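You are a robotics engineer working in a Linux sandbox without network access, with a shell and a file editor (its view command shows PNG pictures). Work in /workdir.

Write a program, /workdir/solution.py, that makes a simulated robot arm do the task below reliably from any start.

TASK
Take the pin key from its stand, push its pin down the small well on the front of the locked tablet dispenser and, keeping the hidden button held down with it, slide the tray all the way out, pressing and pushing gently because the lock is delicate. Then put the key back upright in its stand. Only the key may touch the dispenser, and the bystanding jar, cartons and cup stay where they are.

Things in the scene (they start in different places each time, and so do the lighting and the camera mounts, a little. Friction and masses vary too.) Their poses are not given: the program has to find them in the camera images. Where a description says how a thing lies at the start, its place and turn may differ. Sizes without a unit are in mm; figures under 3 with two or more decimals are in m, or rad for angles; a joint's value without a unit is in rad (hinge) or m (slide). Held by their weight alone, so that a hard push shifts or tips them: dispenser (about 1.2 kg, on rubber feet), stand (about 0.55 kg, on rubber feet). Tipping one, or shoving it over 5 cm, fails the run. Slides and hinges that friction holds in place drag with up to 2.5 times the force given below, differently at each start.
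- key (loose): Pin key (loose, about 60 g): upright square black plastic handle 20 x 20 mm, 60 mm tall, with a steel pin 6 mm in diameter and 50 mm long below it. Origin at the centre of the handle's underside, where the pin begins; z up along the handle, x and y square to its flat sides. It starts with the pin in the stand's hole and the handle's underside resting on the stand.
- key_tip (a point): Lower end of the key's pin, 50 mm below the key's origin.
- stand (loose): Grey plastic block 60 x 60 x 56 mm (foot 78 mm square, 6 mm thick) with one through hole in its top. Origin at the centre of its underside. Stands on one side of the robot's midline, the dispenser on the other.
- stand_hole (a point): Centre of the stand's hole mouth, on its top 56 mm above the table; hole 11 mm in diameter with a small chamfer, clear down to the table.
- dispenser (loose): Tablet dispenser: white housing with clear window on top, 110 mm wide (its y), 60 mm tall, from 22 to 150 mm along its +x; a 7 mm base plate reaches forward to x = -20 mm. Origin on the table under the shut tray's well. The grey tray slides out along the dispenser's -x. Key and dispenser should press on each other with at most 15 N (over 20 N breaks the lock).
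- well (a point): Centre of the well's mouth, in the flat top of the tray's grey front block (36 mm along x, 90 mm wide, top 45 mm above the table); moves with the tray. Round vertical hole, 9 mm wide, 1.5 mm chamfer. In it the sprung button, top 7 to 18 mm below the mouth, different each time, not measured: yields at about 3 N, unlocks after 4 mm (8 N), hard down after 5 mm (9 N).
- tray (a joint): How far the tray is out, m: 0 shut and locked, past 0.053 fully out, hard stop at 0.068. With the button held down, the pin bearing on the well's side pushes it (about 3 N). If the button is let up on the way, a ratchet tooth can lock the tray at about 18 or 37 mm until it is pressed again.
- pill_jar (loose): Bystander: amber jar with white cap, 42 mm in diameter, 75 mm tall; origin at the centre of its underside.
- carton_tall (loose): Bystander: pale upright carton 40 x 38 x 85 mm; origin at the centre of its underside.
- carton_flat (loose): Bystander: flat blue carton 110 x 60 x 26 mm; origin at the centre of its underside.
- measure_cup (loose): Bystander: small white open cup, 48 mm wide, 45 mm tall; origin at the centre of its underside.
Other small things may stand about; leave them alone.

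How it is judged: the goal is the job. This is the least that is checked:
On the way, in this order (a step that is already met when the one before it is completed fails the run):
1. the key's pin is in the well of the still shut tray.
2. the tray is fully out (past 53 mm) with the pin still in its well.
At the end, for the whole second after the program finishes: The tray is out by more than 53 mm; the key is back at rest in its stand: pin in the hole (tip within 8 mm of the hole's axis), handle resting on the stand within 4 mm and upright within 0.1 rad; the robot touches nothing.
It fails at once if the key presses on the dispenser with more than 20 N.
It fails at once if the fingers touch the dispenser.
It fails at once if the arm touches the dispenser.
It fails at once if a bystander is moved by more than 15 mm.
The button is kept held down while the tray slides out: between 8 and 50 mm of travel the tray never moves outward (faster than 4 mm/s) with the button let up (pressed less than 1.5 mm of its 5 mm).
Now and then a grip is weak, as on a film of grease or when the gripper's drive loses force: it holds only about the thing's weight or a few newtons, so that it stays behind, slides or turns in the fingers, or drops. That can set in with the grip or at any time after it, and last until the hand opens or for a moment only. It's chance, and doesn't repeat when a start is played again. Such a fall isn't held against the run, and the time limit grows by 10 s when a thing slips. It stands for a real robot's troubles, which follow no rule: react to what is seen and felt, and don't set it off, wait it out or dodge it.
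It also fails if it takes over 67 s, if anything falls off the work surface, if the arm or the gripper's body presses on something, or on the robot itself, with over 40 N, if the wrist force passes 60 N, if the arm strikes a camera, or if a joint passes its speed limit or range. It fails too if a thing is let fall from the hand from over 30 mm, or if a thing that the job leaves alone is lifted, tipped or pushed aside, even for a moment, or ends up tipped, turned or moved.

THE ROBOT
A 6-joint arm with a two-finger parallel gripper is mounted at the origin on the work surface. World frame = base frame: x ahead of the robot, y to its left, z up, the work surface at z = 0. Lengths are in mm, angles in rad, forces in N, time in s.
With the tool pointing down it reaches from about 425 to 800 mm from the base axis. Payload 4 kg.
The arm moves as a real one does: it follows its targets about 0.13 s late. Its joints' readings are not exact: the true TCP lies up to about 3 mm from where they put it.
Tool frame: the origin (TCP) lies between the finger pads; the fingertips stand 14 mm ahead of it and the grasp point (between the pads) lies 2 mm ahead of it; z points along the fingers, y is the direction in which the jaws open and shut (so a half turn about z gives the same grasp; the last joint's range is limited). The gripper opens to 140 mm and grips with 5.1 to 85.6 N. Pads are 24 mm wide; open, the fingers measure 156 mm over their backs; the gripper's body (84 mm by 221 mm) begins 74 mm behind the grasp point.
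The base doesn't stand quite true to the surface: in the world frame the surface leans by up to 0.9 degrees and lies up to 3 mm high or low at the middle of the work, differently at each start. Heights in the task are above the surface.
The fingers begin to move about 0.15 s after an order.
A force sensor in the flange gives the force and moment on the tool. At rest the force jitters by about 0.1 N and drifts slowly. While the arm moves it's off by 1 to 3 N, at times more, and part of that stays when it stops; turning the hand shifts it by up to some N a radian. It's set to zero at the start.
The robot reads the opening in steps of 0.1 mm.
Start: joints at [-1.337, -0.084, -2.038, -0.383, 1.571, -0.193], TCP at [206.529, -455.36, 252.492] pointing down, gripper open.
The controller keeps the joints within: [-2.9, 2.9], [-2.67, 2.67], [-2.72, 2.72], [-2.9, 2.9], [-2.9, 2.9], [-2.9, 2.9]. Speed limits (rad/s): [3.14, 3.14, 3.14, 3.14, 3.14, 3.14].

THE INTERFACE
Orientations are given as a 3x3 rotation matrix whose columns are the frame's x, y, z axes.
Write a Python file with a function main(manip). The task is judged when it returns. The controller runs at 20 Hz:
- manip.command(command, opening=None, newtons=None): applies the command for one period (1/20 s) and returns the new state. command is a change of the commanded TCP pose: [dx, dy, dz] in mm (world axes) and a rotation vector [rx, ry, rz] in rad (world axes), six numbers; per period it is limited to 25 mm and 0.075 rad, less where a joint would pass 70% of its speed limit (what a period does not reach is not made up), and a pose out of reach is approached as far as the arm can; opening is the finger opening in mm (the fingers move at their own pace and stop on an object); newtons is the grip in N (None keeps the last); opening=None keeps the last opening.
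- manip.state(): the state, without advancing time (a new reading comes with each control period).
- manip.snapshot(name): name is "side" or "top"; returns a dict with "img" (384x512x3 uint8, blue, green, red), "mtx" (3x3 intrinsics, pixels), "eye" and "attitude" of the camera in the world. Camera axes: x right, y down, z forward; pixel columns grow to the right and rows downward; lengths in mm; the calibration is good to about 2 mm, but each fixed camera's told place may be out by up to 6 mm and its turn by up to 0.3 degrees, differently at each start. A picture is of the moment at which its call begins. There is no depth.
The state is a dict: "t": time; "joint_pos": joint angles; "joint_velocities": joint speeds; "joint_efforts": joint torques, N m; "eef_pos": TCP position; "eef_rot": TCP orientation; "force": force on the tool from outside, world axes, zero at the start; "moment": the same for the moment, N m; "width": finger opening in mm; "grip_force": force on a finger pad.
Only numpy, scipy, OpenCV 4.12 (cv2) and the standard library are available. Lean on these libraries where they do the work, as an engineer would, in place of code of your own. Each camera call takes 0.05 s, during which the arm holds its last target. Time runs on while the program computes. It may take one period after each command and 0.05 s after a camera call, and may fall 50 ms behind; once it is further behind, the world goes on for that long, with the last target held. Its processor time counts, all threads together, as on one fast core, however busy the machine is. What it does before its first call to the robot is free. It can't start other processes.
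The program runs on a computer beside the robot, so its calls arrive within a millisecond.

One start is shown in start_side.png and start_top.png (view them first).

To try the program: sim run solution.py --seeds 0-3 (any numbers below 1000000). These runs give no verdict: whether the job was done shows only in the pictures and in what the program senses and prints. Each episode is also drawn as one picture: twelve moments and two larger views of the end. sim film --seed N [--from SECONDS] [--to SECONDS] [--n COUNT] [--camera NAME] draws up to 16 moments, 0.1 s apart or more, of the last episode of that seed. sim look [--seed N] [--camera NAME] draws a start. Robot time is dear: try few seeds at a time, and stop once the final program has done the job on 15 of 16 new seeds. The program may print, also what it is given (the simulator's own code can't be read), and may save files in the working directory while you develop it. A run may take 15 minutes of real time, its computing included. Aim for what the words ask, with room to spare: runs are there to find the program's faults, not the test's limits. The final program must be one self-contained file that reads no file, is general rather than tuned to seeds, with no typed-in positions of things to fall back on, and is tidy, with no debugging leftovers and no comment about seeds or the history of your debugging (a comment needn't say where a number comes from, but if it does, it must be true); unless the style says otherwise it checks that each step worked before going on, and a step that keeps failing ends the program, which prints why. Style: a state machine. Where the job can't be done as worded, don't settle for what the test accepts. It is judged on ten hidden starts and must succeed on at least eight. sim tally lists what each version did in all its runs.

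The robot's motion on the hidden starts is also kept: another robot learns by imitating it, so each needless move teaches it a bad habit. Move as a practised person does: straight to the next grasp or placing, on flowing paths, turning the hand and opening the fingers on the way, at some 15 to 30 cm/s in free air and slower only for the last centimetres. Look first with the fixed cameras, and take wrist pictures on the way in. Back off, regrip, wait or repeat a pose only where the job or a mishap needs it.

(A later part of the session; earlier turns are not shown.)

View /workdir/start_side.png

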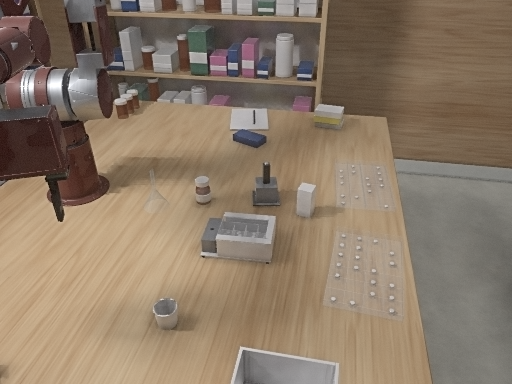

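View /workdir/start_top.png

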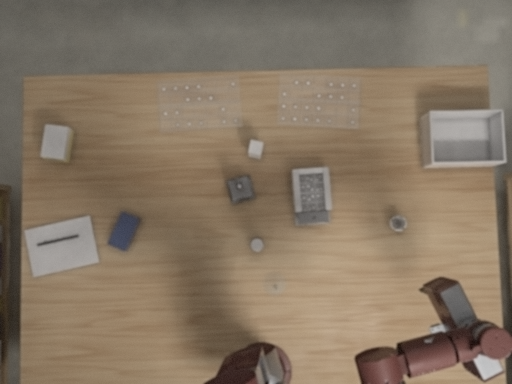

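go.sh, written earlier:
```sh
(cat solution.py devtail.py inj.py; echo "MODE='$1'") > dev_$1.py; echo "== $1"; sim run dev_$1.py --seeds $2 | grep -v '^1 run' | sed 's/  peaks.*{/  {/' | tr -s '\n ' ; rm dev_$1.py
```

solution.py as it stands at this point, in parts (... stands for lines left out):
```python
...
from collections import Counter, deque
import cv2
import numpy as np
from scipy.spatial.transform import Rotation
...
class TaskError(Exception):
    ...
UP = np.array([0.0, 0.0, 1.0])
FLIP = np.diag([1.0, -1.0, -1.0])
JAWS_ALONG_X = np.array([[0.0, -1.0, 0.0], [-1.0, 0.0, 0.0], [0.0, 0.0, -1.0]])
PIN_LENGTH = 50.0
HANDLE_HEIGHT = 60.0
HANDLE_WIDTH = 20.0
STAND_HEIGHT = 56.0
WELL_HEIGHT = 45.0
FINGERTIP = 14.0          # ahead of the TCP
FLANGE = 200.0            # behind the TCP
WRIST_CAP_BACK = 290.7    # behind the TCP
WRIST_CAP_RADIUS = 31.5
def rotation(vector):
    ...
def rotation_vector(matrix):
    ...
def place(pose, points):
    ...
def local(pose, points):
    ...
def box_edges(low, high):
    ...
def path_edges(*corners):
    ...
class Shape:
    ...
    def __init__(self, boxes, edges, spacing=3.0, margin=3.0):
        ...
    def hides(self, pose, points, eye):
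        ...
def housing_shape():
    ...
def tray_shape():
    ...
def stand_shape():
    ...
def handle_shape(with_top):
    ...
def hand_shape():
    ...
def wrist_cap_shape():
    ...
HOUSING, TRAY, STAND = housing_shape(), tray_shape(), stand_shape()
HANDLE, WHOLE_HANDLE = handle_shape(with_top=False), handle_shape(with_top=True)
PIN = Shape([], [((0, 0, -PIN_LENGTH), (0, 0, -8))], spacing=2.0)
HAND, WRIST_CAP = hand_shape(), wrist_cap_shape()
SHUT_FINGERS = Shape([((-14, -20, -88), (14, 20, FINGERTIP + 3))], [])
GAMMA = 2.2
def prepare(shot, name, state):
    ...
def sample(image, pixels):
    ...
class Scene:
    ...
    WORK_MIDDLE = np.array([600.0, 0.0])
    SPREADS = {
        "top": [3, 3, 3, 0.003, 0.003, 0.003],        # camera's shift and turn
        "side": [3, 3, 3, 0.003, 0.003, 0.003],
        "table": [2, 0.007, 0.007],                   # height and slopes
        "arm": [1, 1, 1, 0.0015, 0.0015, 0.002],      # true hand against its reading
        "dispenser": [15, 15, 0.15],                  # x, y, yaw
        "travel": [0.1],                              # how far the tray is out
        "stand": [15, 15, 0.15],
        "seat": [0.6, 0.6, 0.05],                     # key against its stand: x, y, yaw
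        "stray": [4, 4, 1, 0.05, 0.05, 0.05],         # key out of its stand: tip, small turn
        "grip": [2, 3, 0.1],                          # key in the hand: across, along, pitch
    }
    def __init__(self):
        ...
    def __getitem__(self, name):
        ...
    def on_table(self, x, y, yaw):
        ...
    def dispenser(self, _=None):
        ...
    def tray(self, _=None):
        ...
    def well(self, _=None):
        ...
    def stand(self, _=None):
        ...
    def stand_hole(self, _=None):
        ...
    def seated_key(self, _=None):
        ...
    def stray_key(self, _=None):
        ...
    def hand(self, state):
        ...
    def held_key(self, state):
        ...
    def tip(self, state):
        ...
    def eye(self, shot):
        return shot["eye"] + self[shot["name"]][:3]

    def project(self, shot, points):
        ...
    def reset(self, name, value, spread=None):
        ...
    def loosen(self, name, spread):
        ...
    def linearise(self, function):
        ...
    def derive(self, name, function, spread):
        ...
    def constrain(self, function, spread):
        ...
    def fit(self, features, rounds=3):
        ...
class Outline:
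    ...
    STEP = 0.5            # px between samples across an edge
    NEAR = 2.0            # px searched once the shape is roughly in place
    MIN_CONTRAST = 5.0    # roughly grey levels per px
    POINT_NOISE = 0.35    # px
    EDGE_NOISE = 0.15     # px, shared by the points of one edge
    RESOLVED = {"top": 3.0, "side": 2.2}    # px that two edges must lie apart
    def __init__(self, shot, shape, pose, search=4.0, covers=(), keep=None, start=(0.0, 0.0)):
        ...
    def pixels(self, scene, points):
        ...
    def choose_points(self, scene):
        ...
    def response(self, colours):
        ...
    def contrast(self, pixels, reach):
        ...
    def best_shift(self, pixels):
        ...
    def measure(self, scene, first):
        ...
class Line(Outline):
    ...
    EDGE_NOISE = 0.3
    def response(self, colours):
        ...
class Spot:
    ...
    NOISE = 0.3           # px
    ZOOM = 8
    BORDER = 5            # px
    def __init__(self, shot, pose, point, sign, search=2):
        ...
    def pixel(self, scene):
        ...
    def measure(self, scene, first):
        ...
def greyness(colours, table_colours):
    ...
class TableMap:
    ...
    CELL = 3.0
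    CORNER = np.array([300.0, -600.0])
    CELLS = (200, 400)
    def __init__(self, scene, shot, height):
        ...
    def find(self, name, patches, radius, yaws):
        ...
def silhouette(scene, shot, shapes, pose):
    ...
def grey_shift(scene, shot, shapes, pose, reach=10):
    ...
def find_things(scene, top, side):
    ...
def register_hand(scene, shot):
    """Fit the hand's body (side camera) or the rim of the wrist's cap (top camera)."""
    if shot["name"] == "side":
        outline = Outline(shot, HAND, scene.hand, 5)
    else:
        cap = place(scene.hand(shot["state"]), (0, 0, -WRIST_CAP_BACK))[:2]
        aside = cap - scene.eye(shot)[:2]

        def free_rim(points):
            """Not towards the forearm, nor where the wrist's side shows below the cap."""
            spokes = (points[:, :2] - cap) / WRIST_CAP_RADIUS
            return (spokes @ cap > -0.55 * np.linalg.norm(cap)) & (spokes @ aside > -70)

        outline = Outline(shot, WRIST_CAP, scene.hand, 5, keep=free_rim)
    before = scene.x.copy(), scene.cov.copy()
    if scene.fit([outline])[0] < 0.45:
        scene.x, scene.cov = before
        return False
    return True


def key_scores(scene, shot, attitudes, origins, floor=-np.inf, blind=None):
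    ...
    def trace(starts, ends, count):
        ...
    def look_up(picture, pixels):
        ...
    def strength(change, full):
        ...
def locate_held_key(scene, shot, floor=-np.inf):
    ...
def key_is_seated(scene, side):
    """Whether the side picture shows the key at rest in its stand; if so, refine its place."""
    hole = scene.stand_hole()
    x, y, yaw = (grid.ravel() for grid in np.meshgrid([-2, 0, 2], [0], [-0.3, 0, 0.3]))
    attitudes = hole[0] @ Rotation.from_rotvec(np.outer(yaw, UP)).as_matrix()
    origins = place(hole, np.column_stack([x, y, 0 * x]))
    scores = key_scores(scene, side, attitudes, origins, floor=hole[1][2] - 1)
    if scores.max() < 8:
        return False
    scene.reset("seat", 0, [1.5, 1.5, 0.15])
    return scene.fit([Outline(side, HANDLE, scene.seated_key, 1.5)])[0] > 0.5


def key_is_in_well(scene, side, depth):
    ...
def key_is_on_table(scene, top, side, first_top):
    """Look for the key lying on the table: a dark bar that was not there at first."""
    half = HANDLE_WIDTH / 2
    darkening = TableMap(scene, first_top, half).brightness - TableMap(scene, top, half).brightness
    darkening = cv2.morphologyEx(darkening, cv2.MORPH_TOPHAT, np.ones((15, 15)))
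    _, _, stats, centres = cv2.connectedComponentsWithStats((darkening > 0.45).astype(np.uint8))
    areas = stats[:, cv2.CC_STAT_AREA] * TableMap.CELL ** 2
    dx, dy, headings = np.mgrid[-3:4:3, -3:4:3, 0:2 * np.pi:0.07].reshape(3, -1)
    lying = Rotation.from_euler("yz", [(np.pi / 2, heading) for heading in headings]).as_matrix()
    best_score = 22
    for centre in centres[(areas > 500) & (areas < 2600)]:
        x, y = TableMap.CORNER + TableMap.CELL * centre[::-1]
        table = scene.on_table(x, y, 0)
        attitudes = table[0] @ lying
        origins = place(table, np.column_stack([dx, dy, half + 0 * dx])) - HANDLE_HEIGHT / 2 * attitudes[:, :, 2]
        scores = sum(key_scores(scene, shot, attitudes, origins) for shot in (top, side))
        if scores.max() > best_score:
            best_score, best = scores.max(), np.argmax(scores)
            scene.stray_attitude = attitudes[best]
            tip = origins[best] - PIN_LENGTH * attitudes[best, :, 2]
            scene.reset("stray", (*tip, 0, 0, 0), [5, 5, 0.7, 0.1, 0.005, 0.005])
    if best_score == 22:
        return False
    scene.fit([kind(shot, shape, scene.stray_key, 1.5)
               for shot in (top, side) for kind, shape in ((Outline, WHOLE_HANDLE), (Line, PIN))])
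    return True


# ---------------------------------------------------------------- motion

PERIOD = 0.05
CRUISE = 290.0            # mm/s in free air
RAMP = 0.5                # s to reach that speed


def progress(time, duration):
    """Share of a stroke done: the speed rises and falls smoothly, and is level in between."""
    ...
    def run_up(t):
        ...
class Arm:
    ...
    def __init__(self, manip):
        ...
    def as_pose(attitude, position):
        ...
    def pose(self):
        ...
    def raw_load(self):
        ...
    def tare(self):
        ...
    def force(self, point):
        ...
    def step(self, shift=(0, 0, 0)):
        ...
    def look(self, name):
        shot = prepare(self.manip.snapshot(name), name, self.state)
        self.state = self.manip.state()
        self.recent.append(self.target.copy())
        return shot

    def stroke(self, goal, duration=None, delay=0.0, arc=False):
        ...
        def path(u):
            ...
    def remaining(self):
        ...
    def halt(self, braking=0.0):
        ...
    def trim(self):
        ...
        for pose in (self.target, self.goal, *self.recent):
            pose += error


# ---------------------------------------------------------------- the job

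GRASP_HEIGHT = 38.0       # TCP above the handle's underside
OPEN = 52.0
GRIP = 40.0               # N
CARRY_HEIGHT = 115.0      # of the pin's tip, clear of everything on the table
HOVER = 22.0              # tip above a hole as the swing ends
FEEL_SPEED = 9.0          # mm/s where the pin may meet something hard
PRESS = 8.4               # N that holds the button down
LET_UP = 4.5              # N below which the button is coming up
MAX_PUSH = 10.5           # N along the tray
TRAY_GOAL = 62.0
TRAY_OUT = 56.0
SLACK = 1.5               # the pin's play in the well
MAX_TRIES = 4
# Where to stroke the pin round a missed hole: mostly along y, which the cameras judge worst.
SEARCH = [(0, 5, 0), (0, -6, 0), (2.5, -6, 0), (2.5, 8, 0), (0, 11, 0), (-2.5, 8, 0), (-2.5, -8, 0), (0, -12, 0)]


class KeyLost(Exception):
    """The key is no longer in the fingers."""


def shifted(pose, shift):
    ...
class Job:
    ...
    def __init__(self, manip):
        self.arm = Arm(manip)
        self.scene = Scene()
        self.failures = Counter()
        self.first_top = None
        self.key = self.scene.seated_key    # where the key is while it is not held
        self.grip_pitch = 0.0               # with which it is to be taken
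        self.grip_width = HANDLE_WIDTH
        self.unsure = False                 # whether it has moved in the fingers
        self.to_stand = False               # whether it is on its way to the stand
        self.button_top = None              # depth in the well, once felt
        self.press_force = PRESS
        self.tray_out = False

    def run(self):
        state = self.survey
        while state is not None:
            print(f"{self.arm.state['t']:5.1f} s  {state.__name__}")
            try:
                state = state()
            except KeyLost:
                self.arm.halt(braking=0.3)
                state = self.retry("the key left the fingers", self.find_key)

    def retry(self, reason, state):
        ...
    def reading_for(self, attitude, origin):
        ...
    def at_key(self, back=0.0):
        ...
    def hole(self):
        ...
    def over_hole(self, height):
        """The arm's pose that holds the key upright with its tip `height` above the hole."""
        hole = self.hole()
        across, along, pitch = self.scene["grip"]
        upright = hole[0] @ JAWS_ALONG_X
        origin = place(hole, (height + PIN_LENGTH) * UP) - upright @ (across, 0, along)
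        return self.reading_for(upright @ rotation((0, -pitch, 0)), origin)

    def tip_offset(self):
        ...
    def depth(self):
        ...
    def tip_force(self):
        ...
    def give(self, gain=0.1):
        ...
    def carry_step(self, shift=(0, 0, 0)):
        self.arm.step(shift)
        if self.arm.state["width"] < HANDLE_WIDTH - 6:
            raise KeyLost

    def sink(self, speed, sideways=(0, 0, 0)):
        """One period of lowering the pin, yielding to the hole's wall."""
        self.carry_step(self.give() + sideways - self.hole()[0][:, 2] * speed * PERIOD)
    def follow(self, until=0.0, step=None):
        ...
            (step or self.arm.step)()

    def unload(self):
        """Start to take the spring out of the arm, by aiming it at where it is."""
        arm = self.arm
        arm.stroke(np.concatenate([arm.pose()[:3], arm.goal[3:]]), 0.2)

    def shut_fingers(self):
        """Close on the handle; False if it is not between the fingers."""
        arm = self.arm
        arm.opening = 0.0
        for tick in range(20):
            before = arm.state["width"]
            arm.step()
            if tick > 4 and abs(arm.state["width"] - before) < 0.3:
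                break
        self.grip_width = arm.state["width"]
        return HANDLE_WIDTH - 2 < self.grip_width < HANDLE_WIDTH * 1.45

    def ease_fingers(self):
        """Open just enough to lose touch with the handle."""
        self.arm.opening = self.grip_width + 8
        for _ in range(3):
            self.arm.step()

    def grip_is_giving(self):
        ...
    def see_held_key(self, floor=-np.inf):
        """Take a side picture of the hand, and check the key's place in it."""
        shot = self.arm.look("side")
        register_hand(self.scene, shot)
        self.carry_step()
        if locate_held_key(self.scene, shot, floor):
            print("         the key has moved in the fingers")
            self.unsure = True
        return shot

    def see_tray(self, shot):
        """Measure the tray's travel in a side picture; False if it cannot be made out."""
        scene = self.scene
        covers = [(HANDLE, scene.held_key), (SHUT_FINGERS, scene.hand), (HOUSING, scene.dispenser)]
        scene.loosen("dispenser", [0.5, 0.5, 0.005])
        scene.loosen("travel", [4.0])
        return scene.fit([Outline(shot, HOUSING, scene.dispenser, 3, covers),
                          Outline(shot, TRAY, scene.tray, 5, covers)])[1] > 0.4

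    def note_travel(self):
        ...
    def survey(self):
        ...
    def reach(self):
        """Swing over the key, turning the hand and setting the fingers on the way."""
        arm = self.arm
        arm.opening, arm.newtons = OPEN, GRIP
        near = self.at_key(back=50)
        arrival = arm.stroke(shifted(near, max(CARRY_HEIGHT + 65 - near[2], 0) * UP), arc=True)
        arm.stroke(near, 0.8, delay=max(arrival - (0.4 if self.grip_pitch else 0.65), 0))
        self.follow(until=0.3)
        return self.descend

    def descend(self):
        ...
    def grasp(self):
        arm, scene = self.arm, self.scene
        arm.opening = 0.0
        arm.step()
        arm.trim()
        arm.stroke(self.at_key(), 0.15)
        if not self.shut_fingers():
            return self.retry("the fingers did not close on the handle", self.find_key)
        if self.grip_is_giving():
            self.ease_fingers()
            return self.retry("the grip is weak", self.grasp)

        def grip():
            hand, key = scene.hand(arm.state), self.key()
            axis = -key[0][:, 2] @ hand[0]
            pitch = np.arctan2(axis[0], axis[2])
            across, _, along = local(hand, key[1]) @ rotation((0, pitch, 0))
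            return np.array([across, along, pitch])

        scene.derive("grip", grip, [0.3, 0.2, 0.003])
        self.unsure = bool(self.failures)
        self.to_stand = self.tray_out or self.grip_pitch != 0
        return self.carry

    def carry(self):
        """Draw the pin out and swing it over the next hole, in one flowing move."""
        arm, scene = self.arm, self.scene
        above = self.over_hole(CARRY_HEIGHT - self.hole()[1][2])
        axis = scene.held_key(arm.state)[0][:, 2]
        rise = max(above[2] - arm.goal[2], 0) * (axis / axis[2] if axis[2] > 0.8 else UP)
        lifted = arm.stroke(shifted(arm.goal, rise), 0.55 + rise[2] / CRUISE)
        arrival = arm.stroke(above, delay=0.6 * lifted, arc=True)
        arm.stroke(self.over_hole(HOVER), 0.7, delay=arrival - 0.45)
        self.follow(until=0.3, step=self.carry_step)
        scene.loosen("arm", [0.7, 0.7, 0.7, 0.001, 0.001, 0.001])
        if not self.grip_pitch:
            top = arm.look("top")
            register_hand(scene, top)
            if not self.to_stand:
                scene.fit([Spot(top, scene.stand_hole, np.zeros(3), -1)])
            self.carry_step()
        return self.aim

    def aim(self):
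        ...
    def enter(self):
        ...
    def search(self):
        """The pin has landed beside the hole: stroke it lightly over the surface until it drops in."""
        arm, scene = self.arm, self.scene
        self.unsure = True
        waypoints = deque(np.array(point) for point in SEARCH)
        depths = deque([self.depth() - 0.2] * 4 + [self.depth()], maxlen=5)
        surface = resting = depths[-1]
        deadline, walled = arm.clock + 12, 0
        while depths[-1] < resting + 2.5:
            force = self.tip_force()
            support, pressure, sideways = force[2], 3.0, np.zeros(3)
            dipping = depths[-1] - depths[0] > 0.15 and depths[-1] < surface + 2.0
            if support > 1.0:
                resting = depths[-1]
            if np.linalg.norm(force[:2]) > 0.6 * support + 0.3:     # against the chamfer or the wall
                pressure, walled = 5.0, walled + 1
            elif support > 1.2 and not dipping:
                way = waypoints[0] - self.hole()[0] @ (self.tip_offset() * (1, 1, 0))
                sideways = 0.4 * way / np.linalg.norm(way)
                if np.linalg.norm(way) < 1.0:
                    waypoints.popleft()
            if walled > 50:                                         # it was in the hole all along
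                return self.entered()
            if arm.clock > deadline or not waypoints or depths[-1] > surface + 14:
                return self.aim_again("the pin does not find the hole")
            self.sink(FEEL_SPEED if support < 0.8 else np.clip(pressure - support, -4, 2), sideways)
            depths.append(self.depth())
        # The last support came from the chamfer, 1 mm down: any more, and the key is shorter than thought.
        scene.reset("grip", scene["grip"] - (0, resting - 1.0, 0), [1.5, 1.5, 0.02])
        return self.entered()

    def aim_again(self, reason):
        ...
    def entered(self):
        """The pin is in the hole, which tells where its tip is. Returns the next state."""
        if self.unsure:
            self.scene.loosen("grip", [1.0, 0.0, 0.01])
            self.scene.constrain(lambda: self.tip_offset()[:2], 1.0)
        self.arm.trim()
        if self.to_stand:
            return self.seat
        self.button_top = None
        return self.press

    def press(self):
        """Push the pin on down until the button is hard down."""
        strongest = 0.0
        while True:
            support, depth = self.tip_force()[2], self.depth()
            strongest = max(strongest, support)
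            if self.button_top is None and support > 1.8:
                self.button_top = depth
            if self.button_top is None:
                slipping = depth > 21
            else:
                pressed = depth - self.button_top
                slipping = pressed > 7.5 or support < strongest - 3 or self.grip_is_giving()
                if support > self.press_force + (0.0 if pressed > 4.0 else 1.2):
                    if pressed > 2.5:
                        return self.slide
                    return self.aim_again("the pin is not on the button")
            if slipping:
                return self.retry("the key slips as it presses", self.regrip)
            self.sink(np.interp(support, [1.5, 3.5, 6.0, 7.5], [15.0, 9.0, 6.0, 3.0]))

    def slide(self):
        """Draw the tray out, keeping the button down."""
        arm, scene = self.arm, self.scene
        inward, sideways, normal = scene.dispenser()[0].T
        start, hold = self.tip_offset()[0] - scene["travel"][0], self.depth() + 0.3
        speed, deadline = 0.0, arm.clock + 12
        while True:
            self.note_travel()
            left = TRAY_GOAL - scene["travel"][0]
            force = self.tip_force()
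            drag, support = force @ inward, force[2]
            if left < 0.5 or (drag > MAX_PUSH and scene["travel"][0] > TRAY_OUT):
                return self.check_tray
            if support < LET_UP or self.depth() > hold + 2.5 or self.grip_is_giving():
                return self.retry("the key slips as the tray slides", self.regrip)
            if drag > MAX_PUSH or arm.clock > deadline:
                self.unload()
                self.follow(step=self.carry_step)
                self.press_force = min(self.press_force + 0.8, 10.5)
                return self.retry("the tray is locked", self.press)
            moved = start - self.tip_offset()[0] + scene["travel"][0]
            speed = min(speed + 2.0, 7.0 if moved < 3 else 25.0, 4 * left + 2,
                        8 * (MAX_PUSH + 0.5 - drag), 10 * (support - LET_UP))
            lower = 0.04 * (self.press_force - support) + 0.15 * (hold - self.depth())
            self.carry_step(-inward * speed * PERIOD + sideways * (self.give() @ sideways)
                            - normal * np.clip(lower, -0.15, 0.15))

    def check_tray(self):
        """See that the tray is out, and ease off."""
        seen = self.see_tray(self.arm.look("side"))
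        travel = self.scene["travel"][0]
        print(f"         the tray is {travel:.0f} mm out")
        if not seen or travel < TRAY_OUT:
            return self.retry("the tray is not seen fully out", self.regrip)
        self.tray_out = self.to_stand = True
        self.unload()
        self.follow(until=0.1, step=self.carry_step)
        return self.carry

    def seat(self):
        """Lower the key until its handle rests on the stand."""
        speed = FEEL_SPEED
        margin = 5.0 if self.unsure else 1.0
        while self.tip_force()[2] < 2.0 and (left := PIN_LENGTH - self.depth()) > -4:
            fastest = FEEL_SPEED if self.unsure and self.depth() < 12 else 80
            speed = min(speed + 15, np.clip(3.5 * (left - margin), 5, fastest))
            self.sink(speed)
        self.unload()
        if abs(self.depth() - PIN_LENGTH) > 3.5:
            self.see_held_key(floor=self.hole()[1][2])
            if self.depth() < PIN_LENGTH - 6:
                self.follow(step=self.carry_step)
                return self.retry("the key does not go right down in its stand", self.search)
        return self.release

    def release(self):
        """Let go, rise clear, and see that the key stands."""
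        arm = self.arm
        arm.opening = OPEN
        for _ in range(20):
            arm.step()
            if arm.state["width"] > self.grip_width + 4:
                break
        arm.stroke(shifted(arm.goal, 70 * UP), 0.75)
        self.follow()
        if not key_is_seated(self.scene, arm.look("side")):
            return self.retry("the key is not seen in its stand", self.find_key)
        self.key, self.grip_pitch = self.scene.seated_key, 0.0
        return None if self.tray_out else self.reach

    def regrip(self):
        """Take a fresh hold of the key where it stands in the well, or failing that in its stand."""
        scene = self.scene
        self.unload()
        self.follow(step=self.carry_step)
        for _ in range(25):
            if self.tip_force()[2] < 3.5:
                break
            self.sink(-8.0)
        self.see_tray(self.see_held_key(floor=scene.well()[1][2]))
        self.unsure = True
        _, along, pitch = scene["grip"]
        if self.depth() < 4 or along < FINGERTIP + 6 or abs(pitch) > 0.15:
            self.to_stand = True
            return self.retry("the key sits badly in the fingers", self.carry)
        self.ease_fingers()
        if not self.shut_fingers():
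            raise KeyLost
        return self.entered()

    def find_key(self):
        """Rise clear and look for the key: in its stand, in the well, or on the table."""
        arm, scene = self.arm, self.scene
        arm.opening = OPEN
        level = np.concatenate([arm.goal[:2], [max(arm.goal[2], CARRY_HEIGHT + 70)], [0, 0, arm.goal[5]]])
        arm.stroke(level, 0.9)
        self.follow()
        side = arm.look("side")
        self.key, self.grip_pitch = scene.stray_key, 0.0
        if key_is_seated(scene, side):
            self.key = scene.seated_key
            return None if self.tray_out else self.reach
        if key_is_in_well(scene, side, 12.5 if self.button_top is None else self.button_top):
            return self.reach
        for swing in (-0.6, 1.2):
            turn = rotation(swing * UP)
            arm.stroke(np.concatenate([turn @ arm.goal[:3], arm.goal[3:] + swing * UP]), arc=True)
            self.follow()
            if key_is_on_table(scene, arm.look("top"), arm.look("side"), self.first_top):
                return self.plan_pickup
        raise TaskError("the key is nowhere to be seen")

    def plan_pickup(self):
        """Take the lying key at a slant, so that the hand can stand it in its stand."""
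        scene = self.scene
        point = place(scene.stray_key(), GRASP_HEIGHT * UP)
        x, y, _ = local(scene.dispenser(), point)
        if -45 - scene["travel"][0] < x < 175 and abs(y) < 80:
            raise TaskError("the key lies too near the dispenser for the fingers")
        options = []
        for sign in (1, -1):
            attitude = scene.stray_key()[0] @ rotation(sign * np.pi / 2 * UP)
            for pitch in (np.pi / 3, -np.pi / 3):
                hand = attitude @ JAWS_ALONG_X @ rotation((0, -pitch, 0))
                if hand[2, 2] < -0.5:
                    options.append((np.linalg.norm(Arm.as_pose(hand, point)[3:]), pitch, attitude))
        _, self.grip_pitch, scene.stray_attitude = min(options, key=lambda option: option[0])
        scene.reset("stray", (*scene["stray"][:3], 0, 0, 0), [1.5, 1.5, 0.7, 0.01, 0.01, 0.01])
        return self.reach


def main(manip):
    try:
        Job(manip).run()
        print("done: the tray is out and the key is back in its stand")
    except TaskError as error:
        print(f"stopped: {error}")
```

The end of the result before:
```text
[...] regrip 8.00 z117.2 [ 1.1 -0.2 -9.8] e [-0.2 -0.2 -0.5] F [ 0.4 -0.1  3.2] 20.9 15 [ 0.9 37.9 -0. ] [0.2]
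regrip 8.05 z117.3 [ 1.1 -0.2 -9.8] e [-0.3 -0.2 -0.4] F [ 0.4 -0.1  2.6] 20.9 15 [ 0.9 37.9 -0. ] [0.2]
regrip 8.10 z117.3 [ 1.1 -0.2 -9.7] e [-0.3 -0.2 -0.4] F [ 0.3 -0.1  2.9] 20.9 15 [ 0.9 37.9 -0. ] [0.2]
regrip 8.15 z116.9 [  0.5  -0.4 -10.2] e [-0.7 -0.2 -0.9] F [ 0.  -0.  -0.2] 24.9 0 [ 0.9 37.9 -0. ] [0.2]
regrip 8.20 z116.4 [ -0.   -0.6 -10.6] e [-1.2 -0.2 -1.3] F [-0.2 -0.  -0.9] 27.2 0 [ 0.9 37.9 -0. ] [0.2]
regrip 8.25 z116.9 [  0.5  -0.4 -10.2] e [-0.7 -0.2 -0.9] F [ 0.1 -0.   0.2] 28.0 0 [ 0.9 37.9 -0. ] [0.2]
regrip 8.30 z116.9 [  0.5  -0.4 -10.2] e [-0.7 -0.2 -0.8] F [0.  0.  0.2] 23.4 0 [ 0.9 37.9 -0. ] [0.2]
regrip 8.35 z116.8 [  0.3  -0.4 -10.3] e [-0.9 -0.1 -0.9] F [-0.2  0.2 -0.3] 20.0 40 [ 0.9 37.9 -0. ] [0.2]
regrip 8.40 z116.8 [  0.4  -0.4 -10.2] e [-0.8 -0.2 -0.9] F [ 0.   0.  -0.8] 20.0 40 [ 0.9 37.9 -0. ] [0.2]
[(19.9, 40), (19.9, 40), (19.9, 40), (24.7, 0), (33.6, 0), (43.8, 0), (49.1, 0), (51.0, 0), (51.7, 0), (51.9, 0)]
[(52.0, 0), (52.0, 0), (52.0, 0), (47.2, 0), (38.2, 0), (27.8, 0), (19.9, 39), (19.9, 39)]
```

```bash
cd /workdir; export OMP_NUM_THREADS=1 OPENBLAS_NUM_THREADS=1; python3 - <<'E'
import pickle,glob,numpy as np,solution as S
np.set_printoptions(precision=2,suppress=True,linewidth=170)
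for f in sorted(glob.glob('d/r_*.pkl')):
    log,sh=pickle.load(open(f,'rb'))
    l=[l for l in log if l[0]=='grasp'][0]; sc=S.Scene(); sc.x=l[4]
    print(f[4:11],l[2]['joint_pos'],l[1][5].round(2),sc['stand'],sc['dispenser'])
E
sim film --seed 13 --from 14 --to 40 --n 16 | tail -2
```

```text
1439660 [-0.28  0.47 -1.96 -0.85  1.58  1.2 ] 0.1 [576.71 -65.25   0.17] [528.47 186.75  -0.34]
1442461 [ 0.18  0.35 -2.17 -0.95  1.58  1.49] 0.27 [489.97 188.6    0.27] [ 563.52 -103.3    -0.19]
1448422 [ 0.33  0.54 -1.86 -0.83  1.58  2.27] -0.36 [537.47 289.43  -0.36] [ 419.74 -150.55   -0.15]
1449178 [-0.62  0.49 -1.98 -0.9   1.58  0.87] 0.09 [ 522.43 -251.36    0.09] [577.23 199.15  -0.09]
1451432 [ 0.03  0.51 -1.9  -0.85  1.56  1.89] -0.29 [586.48 109.75  -0.29] [ 445.33 -187.16   -0.22]
1454188 [-0.41  0.51 -1.91 -0.85  1.57  1.27] -0.1 [ 575.5  -148.48   -0.1 ] [424.65 335.16   0.2 ]
1454785 [-0.54  0.54 -1.85 -0.82  1.57  1.16] -0.12 [ 564.96 -226.88   -0.12] [447.82 263.15  -0.09]
1454873 [ 0.25  0.52 -1.91 -0.85  1.57  1.65] 0.18 [546.82 237.45   0.18] [ 489.25 -266.36    0.25]
1459397 [ 0.03  0.67 -1.63 -0.72  1.57  1.66] -0.05 [650.34 116.17  -0.05] [ 520.24 -300.36    0.31]
1460391 [ 0.05  0.42 -2.09 -0.95  1.57  1.87] -0.24 [538.36 119.19  -0.26] [ 560.74 -263.85    0.05]
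1460611 [-0.7   0.44 -2.07 -0.94  1.57  1.  ] -0.13 [ 477.45 -275.58   -0.13] [458.01 178.91  -0.32]
1462675 [-0.48  0.45 -2.04 -0.92  1.58  1.45] -0.35 [ 536.9  -167.85   -0.34] [552.9  253.87  -0.29]
1463088 [-0.02  0.28 -2.3  -1.    1.57  1.21] 0.34 [479.56  85.47   0.34] [ 482.27 -219.95    0.19]
1463364 [ 0.17  0.76 -1.44 -0.63  1.57  1.45] 0.3 [668.85 209.98   0.29] [ 456.93 -183.21   -0.1 ]
1465316 [-0.48  0.19 -2.47 -1.1   1.57  1.4 ] -0.3 [ 428.11 -113.72   -0.3 ] [439.47 153.16  -0.33]
1465538 [-0.43  0.74 -1.48 -0.65  1.57  1.34] -0.2 [ 662.24 -204.63   -0.25] [587.08 119.52  -0.29]
1465629 [ 0.12  0.68 -1.6  -0.7   1.57  2.06] -0.36 [642.66 174.48  -0.36] [ 562.32 -161.46   -0.17]
1470661 [-0.75  0.43 -2.05 -0.91  1.57  0.55] 0.27 [ 464.63 -305.62    0.27] [565.23 202.95  -0.25]
picture: /workdir/pics/part_1_13.png
```

View /workdir/pics/part_1_13.png

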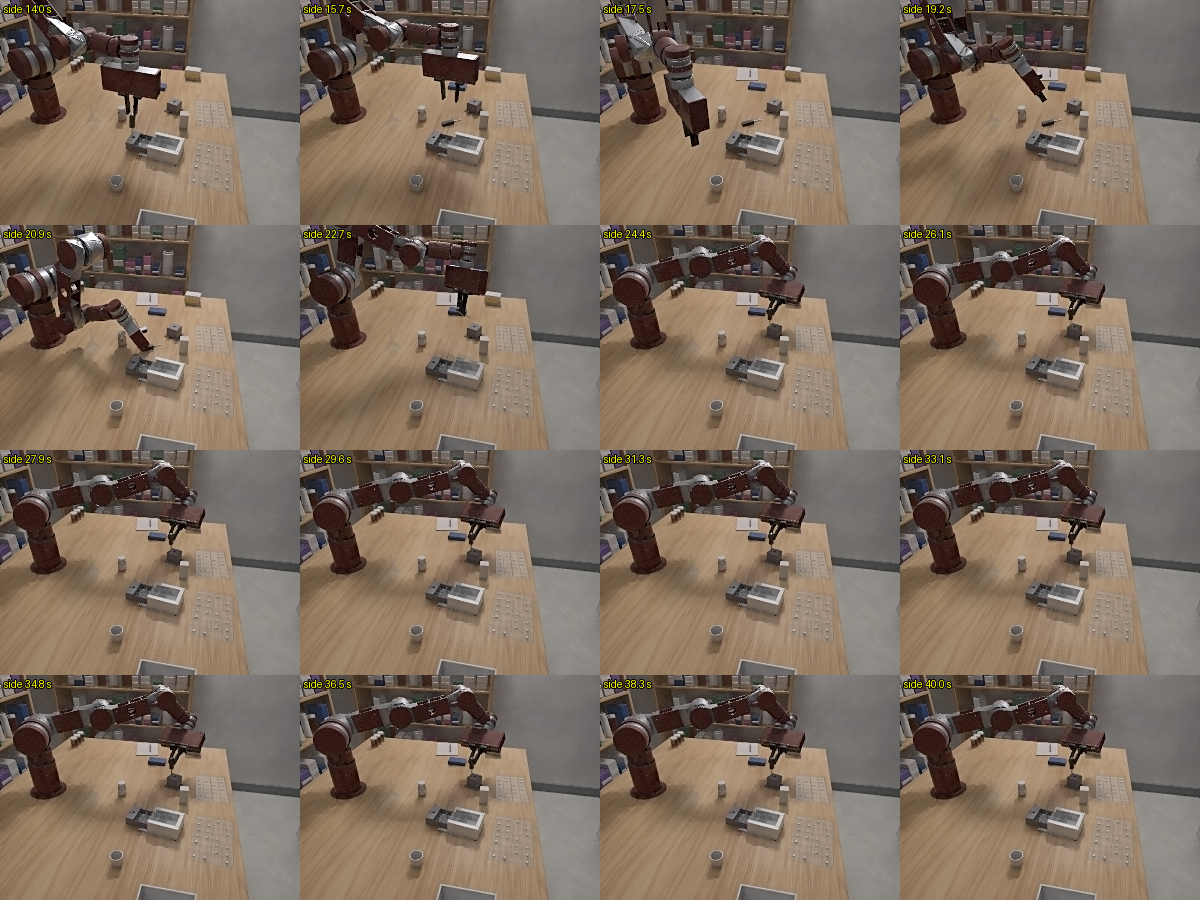

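```bash
cd /workdir; export OMP_NUM_THREADS=1 OPENBLAS_NUM_THREADS=1; cat > tb.py <<'E'
import pickle,cv2,numpy as np,solution as S,sys
np.set_printoptions(precision=1,suppress=True,linewidth=170)
ims=[]
for i in (1463364,1448422):
    log,sh=pickle.load(open('d/r_%d.pkl'%i,'rb'))
    first=S.prepare(sh[0][3],'top',sh[0][2])
    for a,b in zip(sh,sh[1:]):
        if a[0]=='find_key' and a[1]=='top':
            sc=S.Scene(); sc.x=a[4].copy(); sc.cov=a[5].copy()
            ks=S.key_scores
            def spy(scene,shot,att,org,*r,**k):
                s=ks(scene,shot,att,org,*r,**k); print('  ',shot['name'],org.mean(0),s.max().round(1),s.argmax()); return s
            S.key_scores=spy
            top,side=S.prepare(a[3],'top',a[2]),S.prepare(b[3],'side',b[2])
            ok=S.key_is_on_table(sc,top,side,first); print(i,ok,sc['stray']); S.key_scores=ks
            row=[]
            for s_,r in((top,a[3]),(side,b[3])):
                im=cv2.resize(r['img'],None,fx=1.5,fy=1.5)
                if ok:
                    p=(sc.project(s_,S.place(sc.stray_key(),[[0,0,-50],[0,0,60]]))+.5)*1.5
                    cv2.circle(im,tuple(p[0].astype(int)),3,(0,0,255)); cv2.circle(im,tuple(p[1].astype(int)),3,(0,255,0))
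                row.append(im)
            ims.append(np.hstack(row))
cv2.imwrite('pics/o.png',np.vstack(ims[:3]))
E
python3 tb.py
```

View /workdir/pics/o.png

```text
   top [509.4 -80.   13.8] 19.5 53
   side [509.4 -80.   13.8] 3.1 51
1463364 False [0. 0. 0. 0. 0. 0.]
   top [350.4 272.6  13.3] 10.9 272
   side [350.4 272.6  13.3] -14.2 109
   top [454.3 281.4  12.8] 16.2 0
   side [454.3 281.4  12.8] -14.7 258
   top [509.1 -79.8  13.8] 23.8 142
   side [509.1 -79.8  13.8] 3.8 51
1463364 False [0. 0. 0. 0. 0. 0.]
   top [ 312.7 -491.4    2.8] 1.0 209
   side [ 312.7 -491.4    2.8] -38.0 797
   top [396.4 -57.6   8.4] 18.8 467
   side [396.4 -57.6   8.4] 22.3 468
1448422 True [ 364.8 -125.7    8.     0.     0.    -0. ]
```

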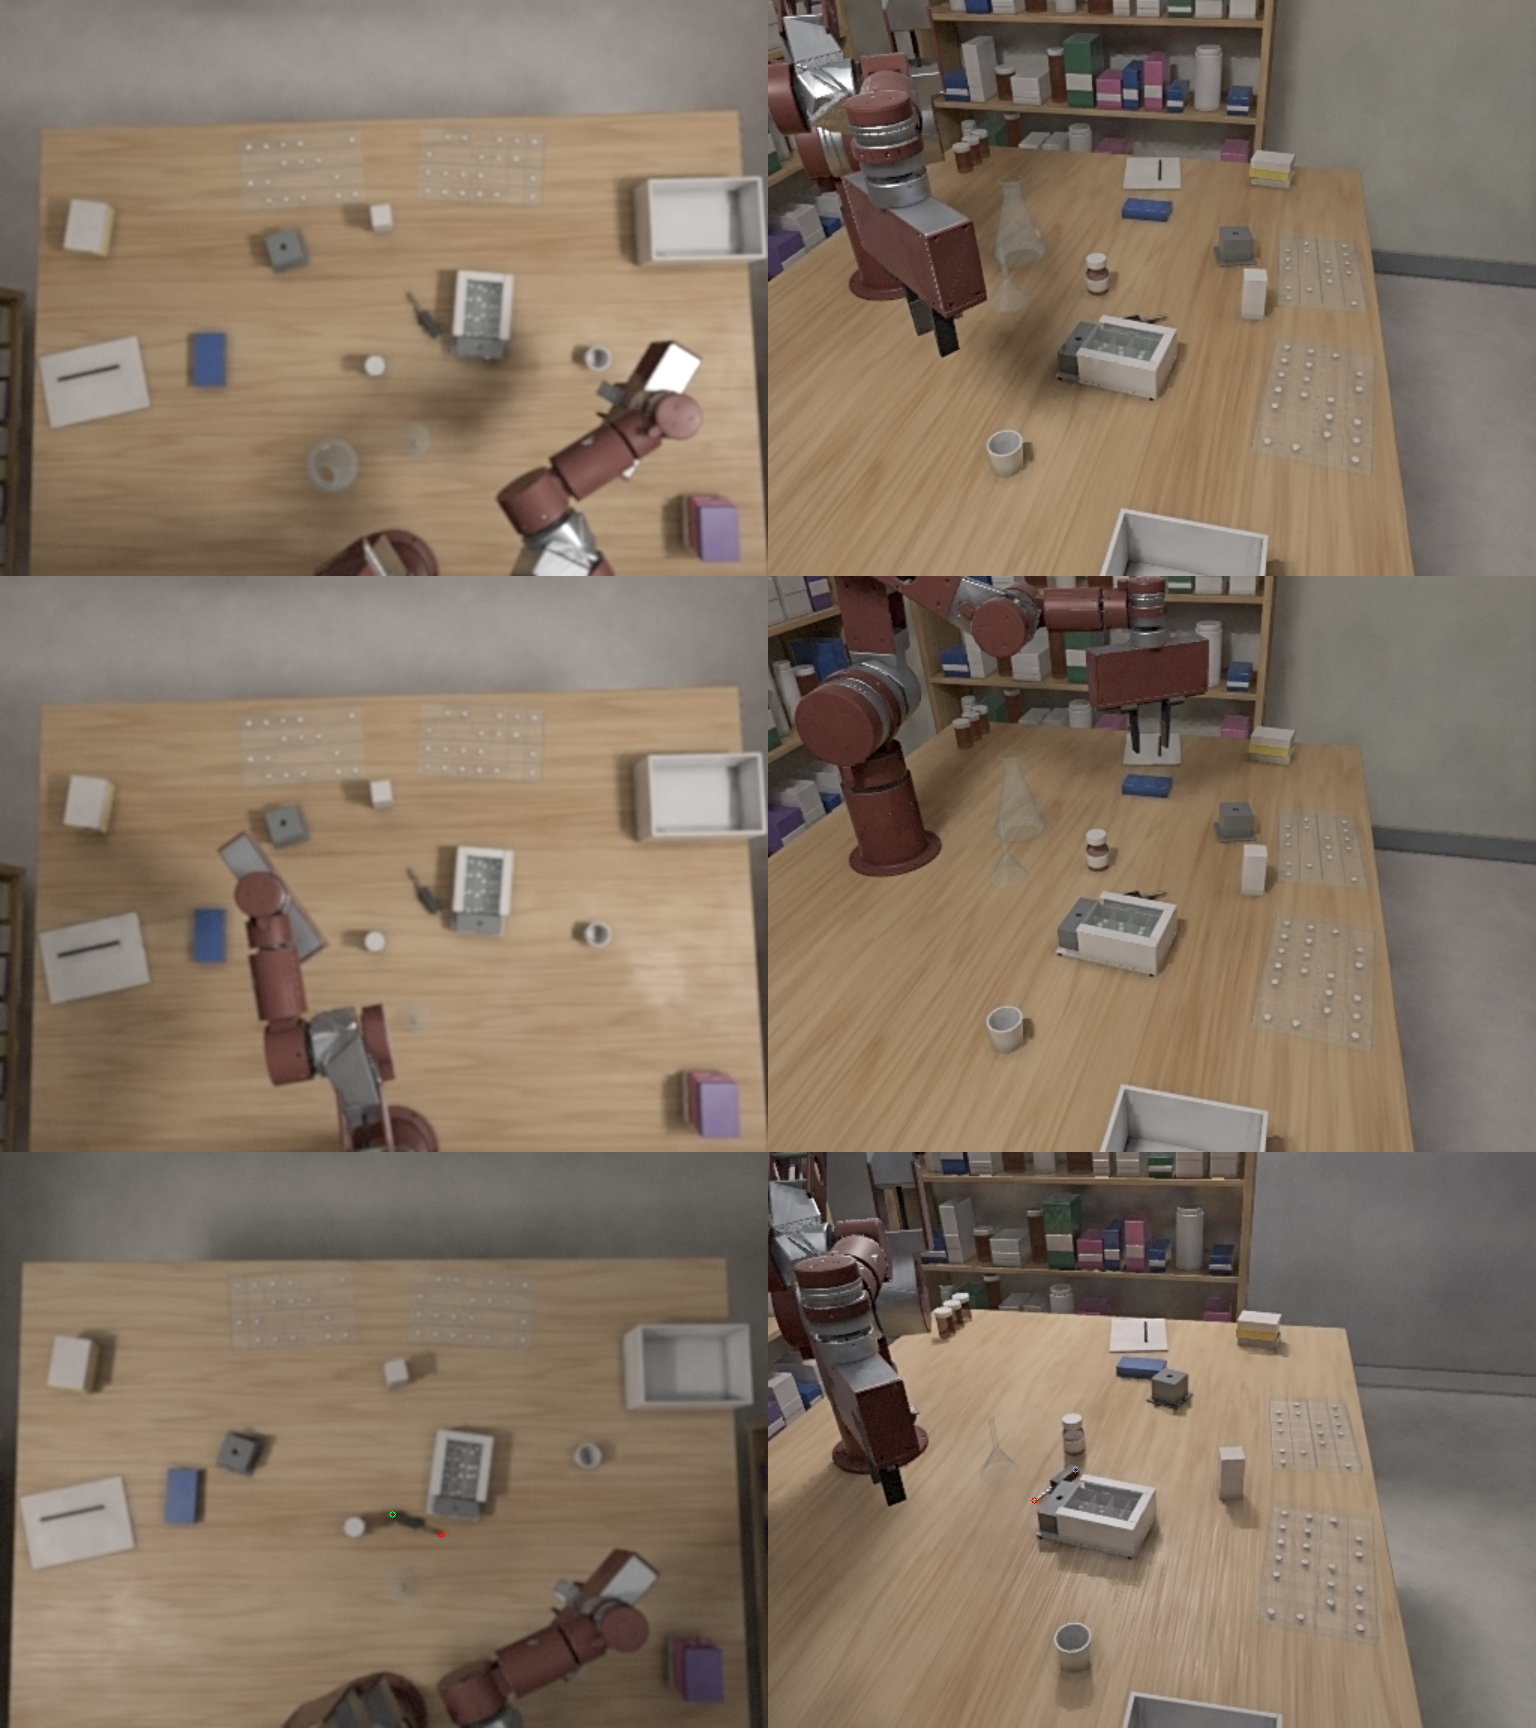

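```bash
cd /workdir; export OMP_NUM_THREADS=1 OPENBLAS_NUM_THREADS=1; cp solution.py old/sol_ctx1.py; python3 - <<'E'
exec(open('ed.py').read())
rep("""    x, y, yaw = (grid.ravel() for grid in np.meshgrid([-2, 0, 2], [0], [-0.3, 0, 0.3]))
""","""    expected = scene["seat"][2]
    x, y, yaw = (grid.ravel() for grid in np.meshgrid([-2, 0, 2], [0], expected + np.array([-0.3, 0, 0.3])))
""")
rep("""scene.reset("seat", 0, [1.5, 1.5, 0.15])""","""scene.reset("seat", (0, 0, expected), [1.5, 1.5, 0.15])""")
rep("""    best_score = 22
""","""    housing = silhouette(scene, side, [HOUSING], scene.dispenser())
    found, best_score = False, 17
""")
rep("""        scores = sum(key_scores(scene, shot, attitudes, origins) for shot in (top, side))
        if scores.max() > best_score:
            best_score, best = scores.max(), np.argmax(scores)
""","""        behind = HOUSING.hides(scene.dispenser(), origins, scene.eye(side)).any()
        scores = (key_scores(scene, top, attitudes, origins)
                  + key_scores(scene, side, attitudes, origins, blind=housing if behind else None))
        if scores.max() > best_score:
            found, best_score, best = True, scores.max(), np.argmax(scores)
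""")
between("    if best_score == 22:","\n\n# ---------------------------------------------------------------- motion","""    if found:
        covers = [(HOUSING, scene.dispenser), (TRAY, scene.tray), (STAND, scene.stand)]
        scene.fit([kind(shot, shape, scene.stray_key, 1.5, covers)
                   for shot in (top, side) for kind, shape in ((Outline, WHOLE_HANDLE), (Line, PIN))])
    return found
""")
rep("""OPEN = 52.0
""","""OPEN = 52.0
OPEN_ON_TABLE = 38.0
""")
rep("""MAX_TRIES = 4
""","""MAX_TRIES = 4
STATE_TIME = 15.0         # s that a state may take
""")
rep("""        self.press_force = PRESS
""","""        self.press_force = PRESS
        self.tray_goal = TRAY_GOAL
        self.deadline = STATE_TIME
""")
rep("""            print(f"{self.arm.state['t']:5.1f} s  {state.__name__}")
""","""            print(f"{self.arm.state['t']:5.1f} s  {state.__name__}")
            self.deadline = self.arm.clock + STATE_TIME
""")
rep("""        upright = hole[0] @ JAWS_ALONG_X
""","""        upright = (self.scene.seated_key()[0] if self.to_stand else hole[0]) @ JAWS_ALONG_X
""")
rep("""            raise KeyLost

    def sink(""","""            raise KeyLost
        if self.arm.clock > self.deadline:
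            raise TaskError("the arm makes no headway with the key")

    def sink(""")
rep('''        """Open just enough to lose touch with the handle."""
        self.arm.opening = self.grip_width + 8
        for _ in range(3):
''','''        """Open for an instant, too short for the key to topple; a little longer if that did not help."""
        self.arm.opening = self.grip_width + 11
        for _ in range(2 if sum(self.failures.values()) < 3 else 4):
''')
rep('''        """Measure the tray's travel in a side picture; False if it cannot be made out."""''','''        """Measure the tray's travel in a side picture; if it cannot be made out, keep the felt one."""''')
rep('''        scene.loosen("dispenser", [0.5, 0.5, 0.005])
        scene.loosen("travel", [4.0])
        return scene.fit([Outline(shot, HOUSING, scene.dispenser, 3, covers),
                          Outline(shot, TRAY, scene.tray, 5, covers)])[1] > 0.4
''','''        before = scene.x.copy(), scene.cov.copy()
        scene.loosen("dispenser", [0.5, 0.5, 0.005])
        scene.loosen("travel", [4.0])
        if scene.fit([Outline(shot, HOUSING, scene.dispenser, 3, covers),
                      Outline(shot, TRAY, scene.tray, 5, covers)])[1] < 0.4:
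            scene.x, scene.cov = before
''')
rep('''    # States.
''','''    def note_slide(self, excess):
        """The tip is `excess` less deep than it was thought to be: the key has slid in the fingers."""
        self.scene.reset("grip", self.scene["grip"] - (0, excess, 0), [1.5, 1.5, 0.02])
        self.unsure = True

    def note_tip_on_button(self):
        """After a slip, the button's spring tells how deep the tip is."""
        top = BUTTON_TOP if self.button_top is None else self.button_top
        self.note_slide(self.depth() - top - np.interp(self.tip_force()[2], [3, 9], [0, 5]))

    # States.
''')
rep("""TRAY_GOAL = 62.0
""","""BUTTON_TOP = 12.5         # middle of its range below the well's mouth
TRAY_GOAL = 62.0
""")
rep("""arm.opening, arm.newtons = OPEN, GRIP""","""arm.opening, arm.newtons = OPEN_ON_TABLE if self.grip_pitch else OPEN, GRIP""")
rep("""            self.ease_fingers()
            return self.retry("the grip is weak", self.grasp)""","""            state = self.retry("the grip is weak", self.grasp)
            self.ease_fingers()
            return state""")
rep("""        arm, scene = self.arm, self.scene
        self.unsure = True
        waypoints""","""        self.unsure = True
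        waypoints""")
rep("deadline, walled = arm.clock + 12, 0","walled = 0")
rep("if arm.clock > deadline or not waypoints","if self.arm.clock > self.deadline - 3 or not waypoints")
rep("""        scene.reset("grip", scene["grip"] - (0, resting - 1.0, 0), [1.5, 1.5, 0.02])
""","""        self.note_slide(resting - 1.0)
""")
rep("""        if self.to_stand:
            return self.seat
        self.button_top = None
        return self.press
""","""        return self.seat if self.to_stand else self.press
""")
between("    def press(self):","    def release(self):",'''    def press(self):
        """Push the pin on down until the button is hard down."""
        strongest, touched = 0.0, None
        while True:
            support, depth = self.tip_force()[2], self.depth()
            strongest = max(strongest, support)
            if touched is None and support > 1.8:
                touched = depth
                if self.button_top is None:
                    self.button_top = depth
            if touched is None:
                slipping = depth > (18 if self.button_top is None else self.button_top + 5) + 3
            else:
                pressed = depth - touched
                slipping = pressed > 7.5 or support < strongest - 3 or self.grip_is_giving()
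                if support > self.press_force + (0.0 if pressed > 4.0 else 1.2):
                    # Once the tray has moved, the ratchet may keep the button partly down.
                    if pressed > 2.5 or self.scene["travel"][0] > 1:
                        return self.slide
                    self.button_top = None
                    return self.aim_again("the pin is not on the button")
            if slipping:
                return self.retry("the key slips as it presses", self.regrip)
            self.sink(np.interp(support, [1.5, 3.5, 6.0, 7.5], [15.0, 9.0, 6.0, 3.0]))

    def slide(self):
        """Draw the tray out, keeping the button down."""
        scene = self.scene
        inward, sideways, normal = scene.dispenser()[0].T
        start, hold = self.tip_offset()[0] - scene["travel"][0], self.depth() + 0.3
        speed = 0.0
        while True:
            self.note_travel()
            left = self.tray_goal - scene["travel"][0]
            force = self.tip_force()
            drag, support = force @ inward, force[2]
            if left < 0.5 or (drag > MAX_PUSH and scene["travel"][0] > TRAY_OUT):
                return self.check_tray
            if self.grip_is_giving():
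                return self.retry("the grip weakens as the tray slides", self.regrip)
            if support < LET_UP or self.depth() > hold + 2.5:
                self.settle()
                self.note_tip_on_button()
                return self.retry("the key slips as the tray slides", self.press)
            if drag > MAX_PUSH or self.arm.clock > self.deadline - 3:
                self.settle()
                self.press_force = min(self.press_force + 0.8, 10.5)
                return self.retry("the tray is locked", self.press)
            moved = start - self.tip_offset()[0] + scene["travel"][0]
            speed = min(speed + 2.0, 7.0 if moved < 3 else 25.0, 4 * left + 2,
                        8 * (MAX_PUSH + 0.5 - drag), 10 * (support - LET_UP))
            lower = 0.04 * (self.press_force - support) + 0.15 * (hold - self.depth())
            self.carry_step(-inward * speed * PERIOD + sideways * (self.give() @ sideways)
                            - normal * np.clip(lower, -0.15, 0.15))

    def check_tray(self):
        """See that the tray is out, and ease off."""
        self.see_tray(self.arm.look("side"))
        travel = self.scene["travel"][0]
        print(f"         the tray is {travel:.0f} mm out")
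        if travel < TRAY_OUT:
            self.tray_goal += TRAY_GOAL - travel
            self.settle()
            return self.retry("the tray is not fully out", self.press)
        self.tray_out = self.to_stand = True
        self.unload()
        self.follow(until=0.1, step=self.carry_step)
        return self.carry

    def seat(self):
        """Lower the key until its handle rests on the stand."""
        speed = FEEL_SPEED
        margin = 5.0 if self.unsure else 1.0
        while (left := PIN_LENGTH - self.depth()) > -margin - 3:
            force = self.tip_force()
            rubbing = np.linalg.norm(force[:2])
            if force[2] > min(2.0 + rubbing, 6.0):
                break
            fastest = np.interp(self.depth(), [12, 18], [FEEL_SPEED, 30]) if self.unsure else 80
            speed = min(speed + 15, np.clip(min(3.5 * (left - margin), 80 - 40 * rubbing), 5, fastest))
            self.sink(speed)
        if self.depth() < 12:
            return self.retry("the pin has landed beside the stand's hole", self.search)
        self.unload()
        if abs(self.depth() - PIN_LENGTH) > 3.5:
            self.follow(step=self.carry_step)
            self.see_held_key(floor=self.hole()[1][2])
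            if self.depth() < PIN_LENGTH / 2:       # any deeper, and a jammed key slides home when let go
                return self.aim_again("the key does not go down in its stand")
        return self.release

''')
rep('''    def shut_fingers(self):''','''    def settle(self):
        """Unload, and wait until the arm has followed."""
        self.unload()
        for _ in range(6):
            self.carry_step()

    def shut_fingers(self):''')
between("    def regrip(self):","    def find_key(self):",'''    def regrip(self):
        """Take a fresh hold of the key where it stands in the well, or failing that in its stand."""
        self.settle()
        while self.tip_force()[2] > 3.5:
            self.sink(-8.0)
        self.note_tip_on_button()
        if self.scene["grip"][1] < FINGERTIP:
            self.to_stand = True
            return self.retry("the key has slid too far up in the fingers", self.carry)
        self.ease_fingers()
        if not self.shut_fingers():
            raise KeyLost
        return self.entered()

''')
rep("12.5 if self.button_top is None else self.button_top):","BUTTON_TOP if self.button_top is None else self.button_top):")
between("        point = place(scene.stray_key(), GRASP_HEIGHT * UP)\n        x, y, _","\n\ndef main",'''        point = place(scene.stray_key(), GRASP_HEIGHT * UP)
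        easiest_yaw = np.arctan2(point[1], point[0]) + 0.4      # keeps the last joint within its range
        options = []
        for sign in (1, -1):
            attitude = scene.stray_key()[0] @ rotation(sign * np.pi / 2 * UP)
            for pitch in (SLANT, -SLANT):
                hand = attitude @ JAWS_ALONG_X @ rotation((0, -pitch, 0))
                if hand[2, 2] < -0.5:
                    options.append((abs(Arm.as_pose(hand, point)[5] - easiest_yaw), pitch, attitude, hand))
        _, self.grip_pitch, scene.stray_attitude, hand = min(options, key=lambda option: option[0])
        scene.reset("stray", (*scene["stray"][:3], 0, 0, 0), [1.5, 1.5, 0.7, 0.01, 0.01, 0.01])

        backs = OPEN_ON_TABLE / 2 + 10
        fingers = place((hand, point), np.reshape(box_edges((-14, -backs, -45), (14, backs, FINGERTIP)), (-1, 3)))
        x, y, _ = local(scene.dispenser(), fingers).T
        if np.any((x > -23 - scene["travel"][0]) & (x < 153) & (abs(y) < 58)):
            raise TaskError("the key lies too near the dispenser for the fingers")

        def awkwardness(yaw):
            """Of standing the key with this yaw: the slanted hand must leave the wrist within reach."""
            leaning = scene.stand()[0] @ rotation(yaw * UP) @ JAWS_ALONG_X @ rotation((0, -self.grip_pitch, 0))
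            wrist = scene.stand()[1] - WRIST_CAP_BACK * leaning[:, 2]
            return max(abs(np.linalg.norm(wrist[:2]) - 560), 60) + 10 * abs(yaw)

        scene.reset("seat", (0, 0, min(np.linspace(-0.8, 0.8, 9), key=awkwardness)))
        return self.reach
''')
rep("""GRIP = 40.0 ""","""SLANT = np.pi / 3         # between hand and key when it is picked off the table
GRIP = 40.0 """)
rep('''        return shot

    def see_tray''','''
    def see_tray''')
save()
E
python3 tb.py | grep -v '^  '; python3 -m pyflakes solution.py 2>&1 | head
sh go.sh press 11; sh go.sh slide 12
```

```text
1463364 True [574.2 -42.3  12.1   0.1   0.    0. ]
1463364 True [574.3 -42.1  12.1   0.1   0.    0. ]
1448422 True [ 366.2 -126.6    7.8    0.    -0.    -0. ]
== press
seed 11: ran (23.09 s, 0.14 s of it while the program computed)
 {'wrist_N': 12.1, 'joint_speed': 0.35}
 printed:
 1465316 survey@0.0 reach@0.1 descend@2.1 grasp@3.0 carry@3.4 aim@5.5 enter@6.0[ 1.2 37.85 0.05] press@7.0 
 >>the key slips as it presses
 regrip@7.4 press@8.4 slide@9.4 d=13.8 check_tray@13.1 
 >>the tray is 62 mm out
 carry@13.2 aim@15.3 enter@15.8[ 1.16 37.1 0.01] seat@17.4 release@20.8 d=49.9 DONE enter:lat0.1,z-1.8..-0.0 press:lat1.5,z-1.3..8.2 slide:lat5.0,z6.8..10.7 seat:lat2.2,z-1.4..3.2
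seed 11 drawn, picture: /workdir/pics/film_51_11.png
== slide
seed 12: ran (24.94 s, 0.14 s of it while the program computed)
 {'wrist_N': 11.8, 'joint_speed': 0.29}
 printed:
 1451432 survey@0.0 reach@0.1 descend@3.1 grasp@4.0 carry@4.4 aim@6.7 enter@7.2[ 1.1 39.01 0.24] press@8.1 slide@9.2 d=15.1 
 >>the grip weakens as the tray slides
 regrip@11.8 press@12.5 slide@13.0 d=12.5 check_tray@15.4 
 >>the tray is 59 mm out
 carry@15.6 aim@17.9 enter@18.4[ 1.63 32.84 0.92] seat@20.1 release@22.6 d=33.2 DONE enter:lat1.1,z-1.7..0.7 press:lat3.3,z-1.3..9.4 slide:lat6.7,z6.2..11.5 seat:lat1.9,z-0.1..4.8
seed 12 drawn, picture: /workdir/pics/film_52_12.png
```

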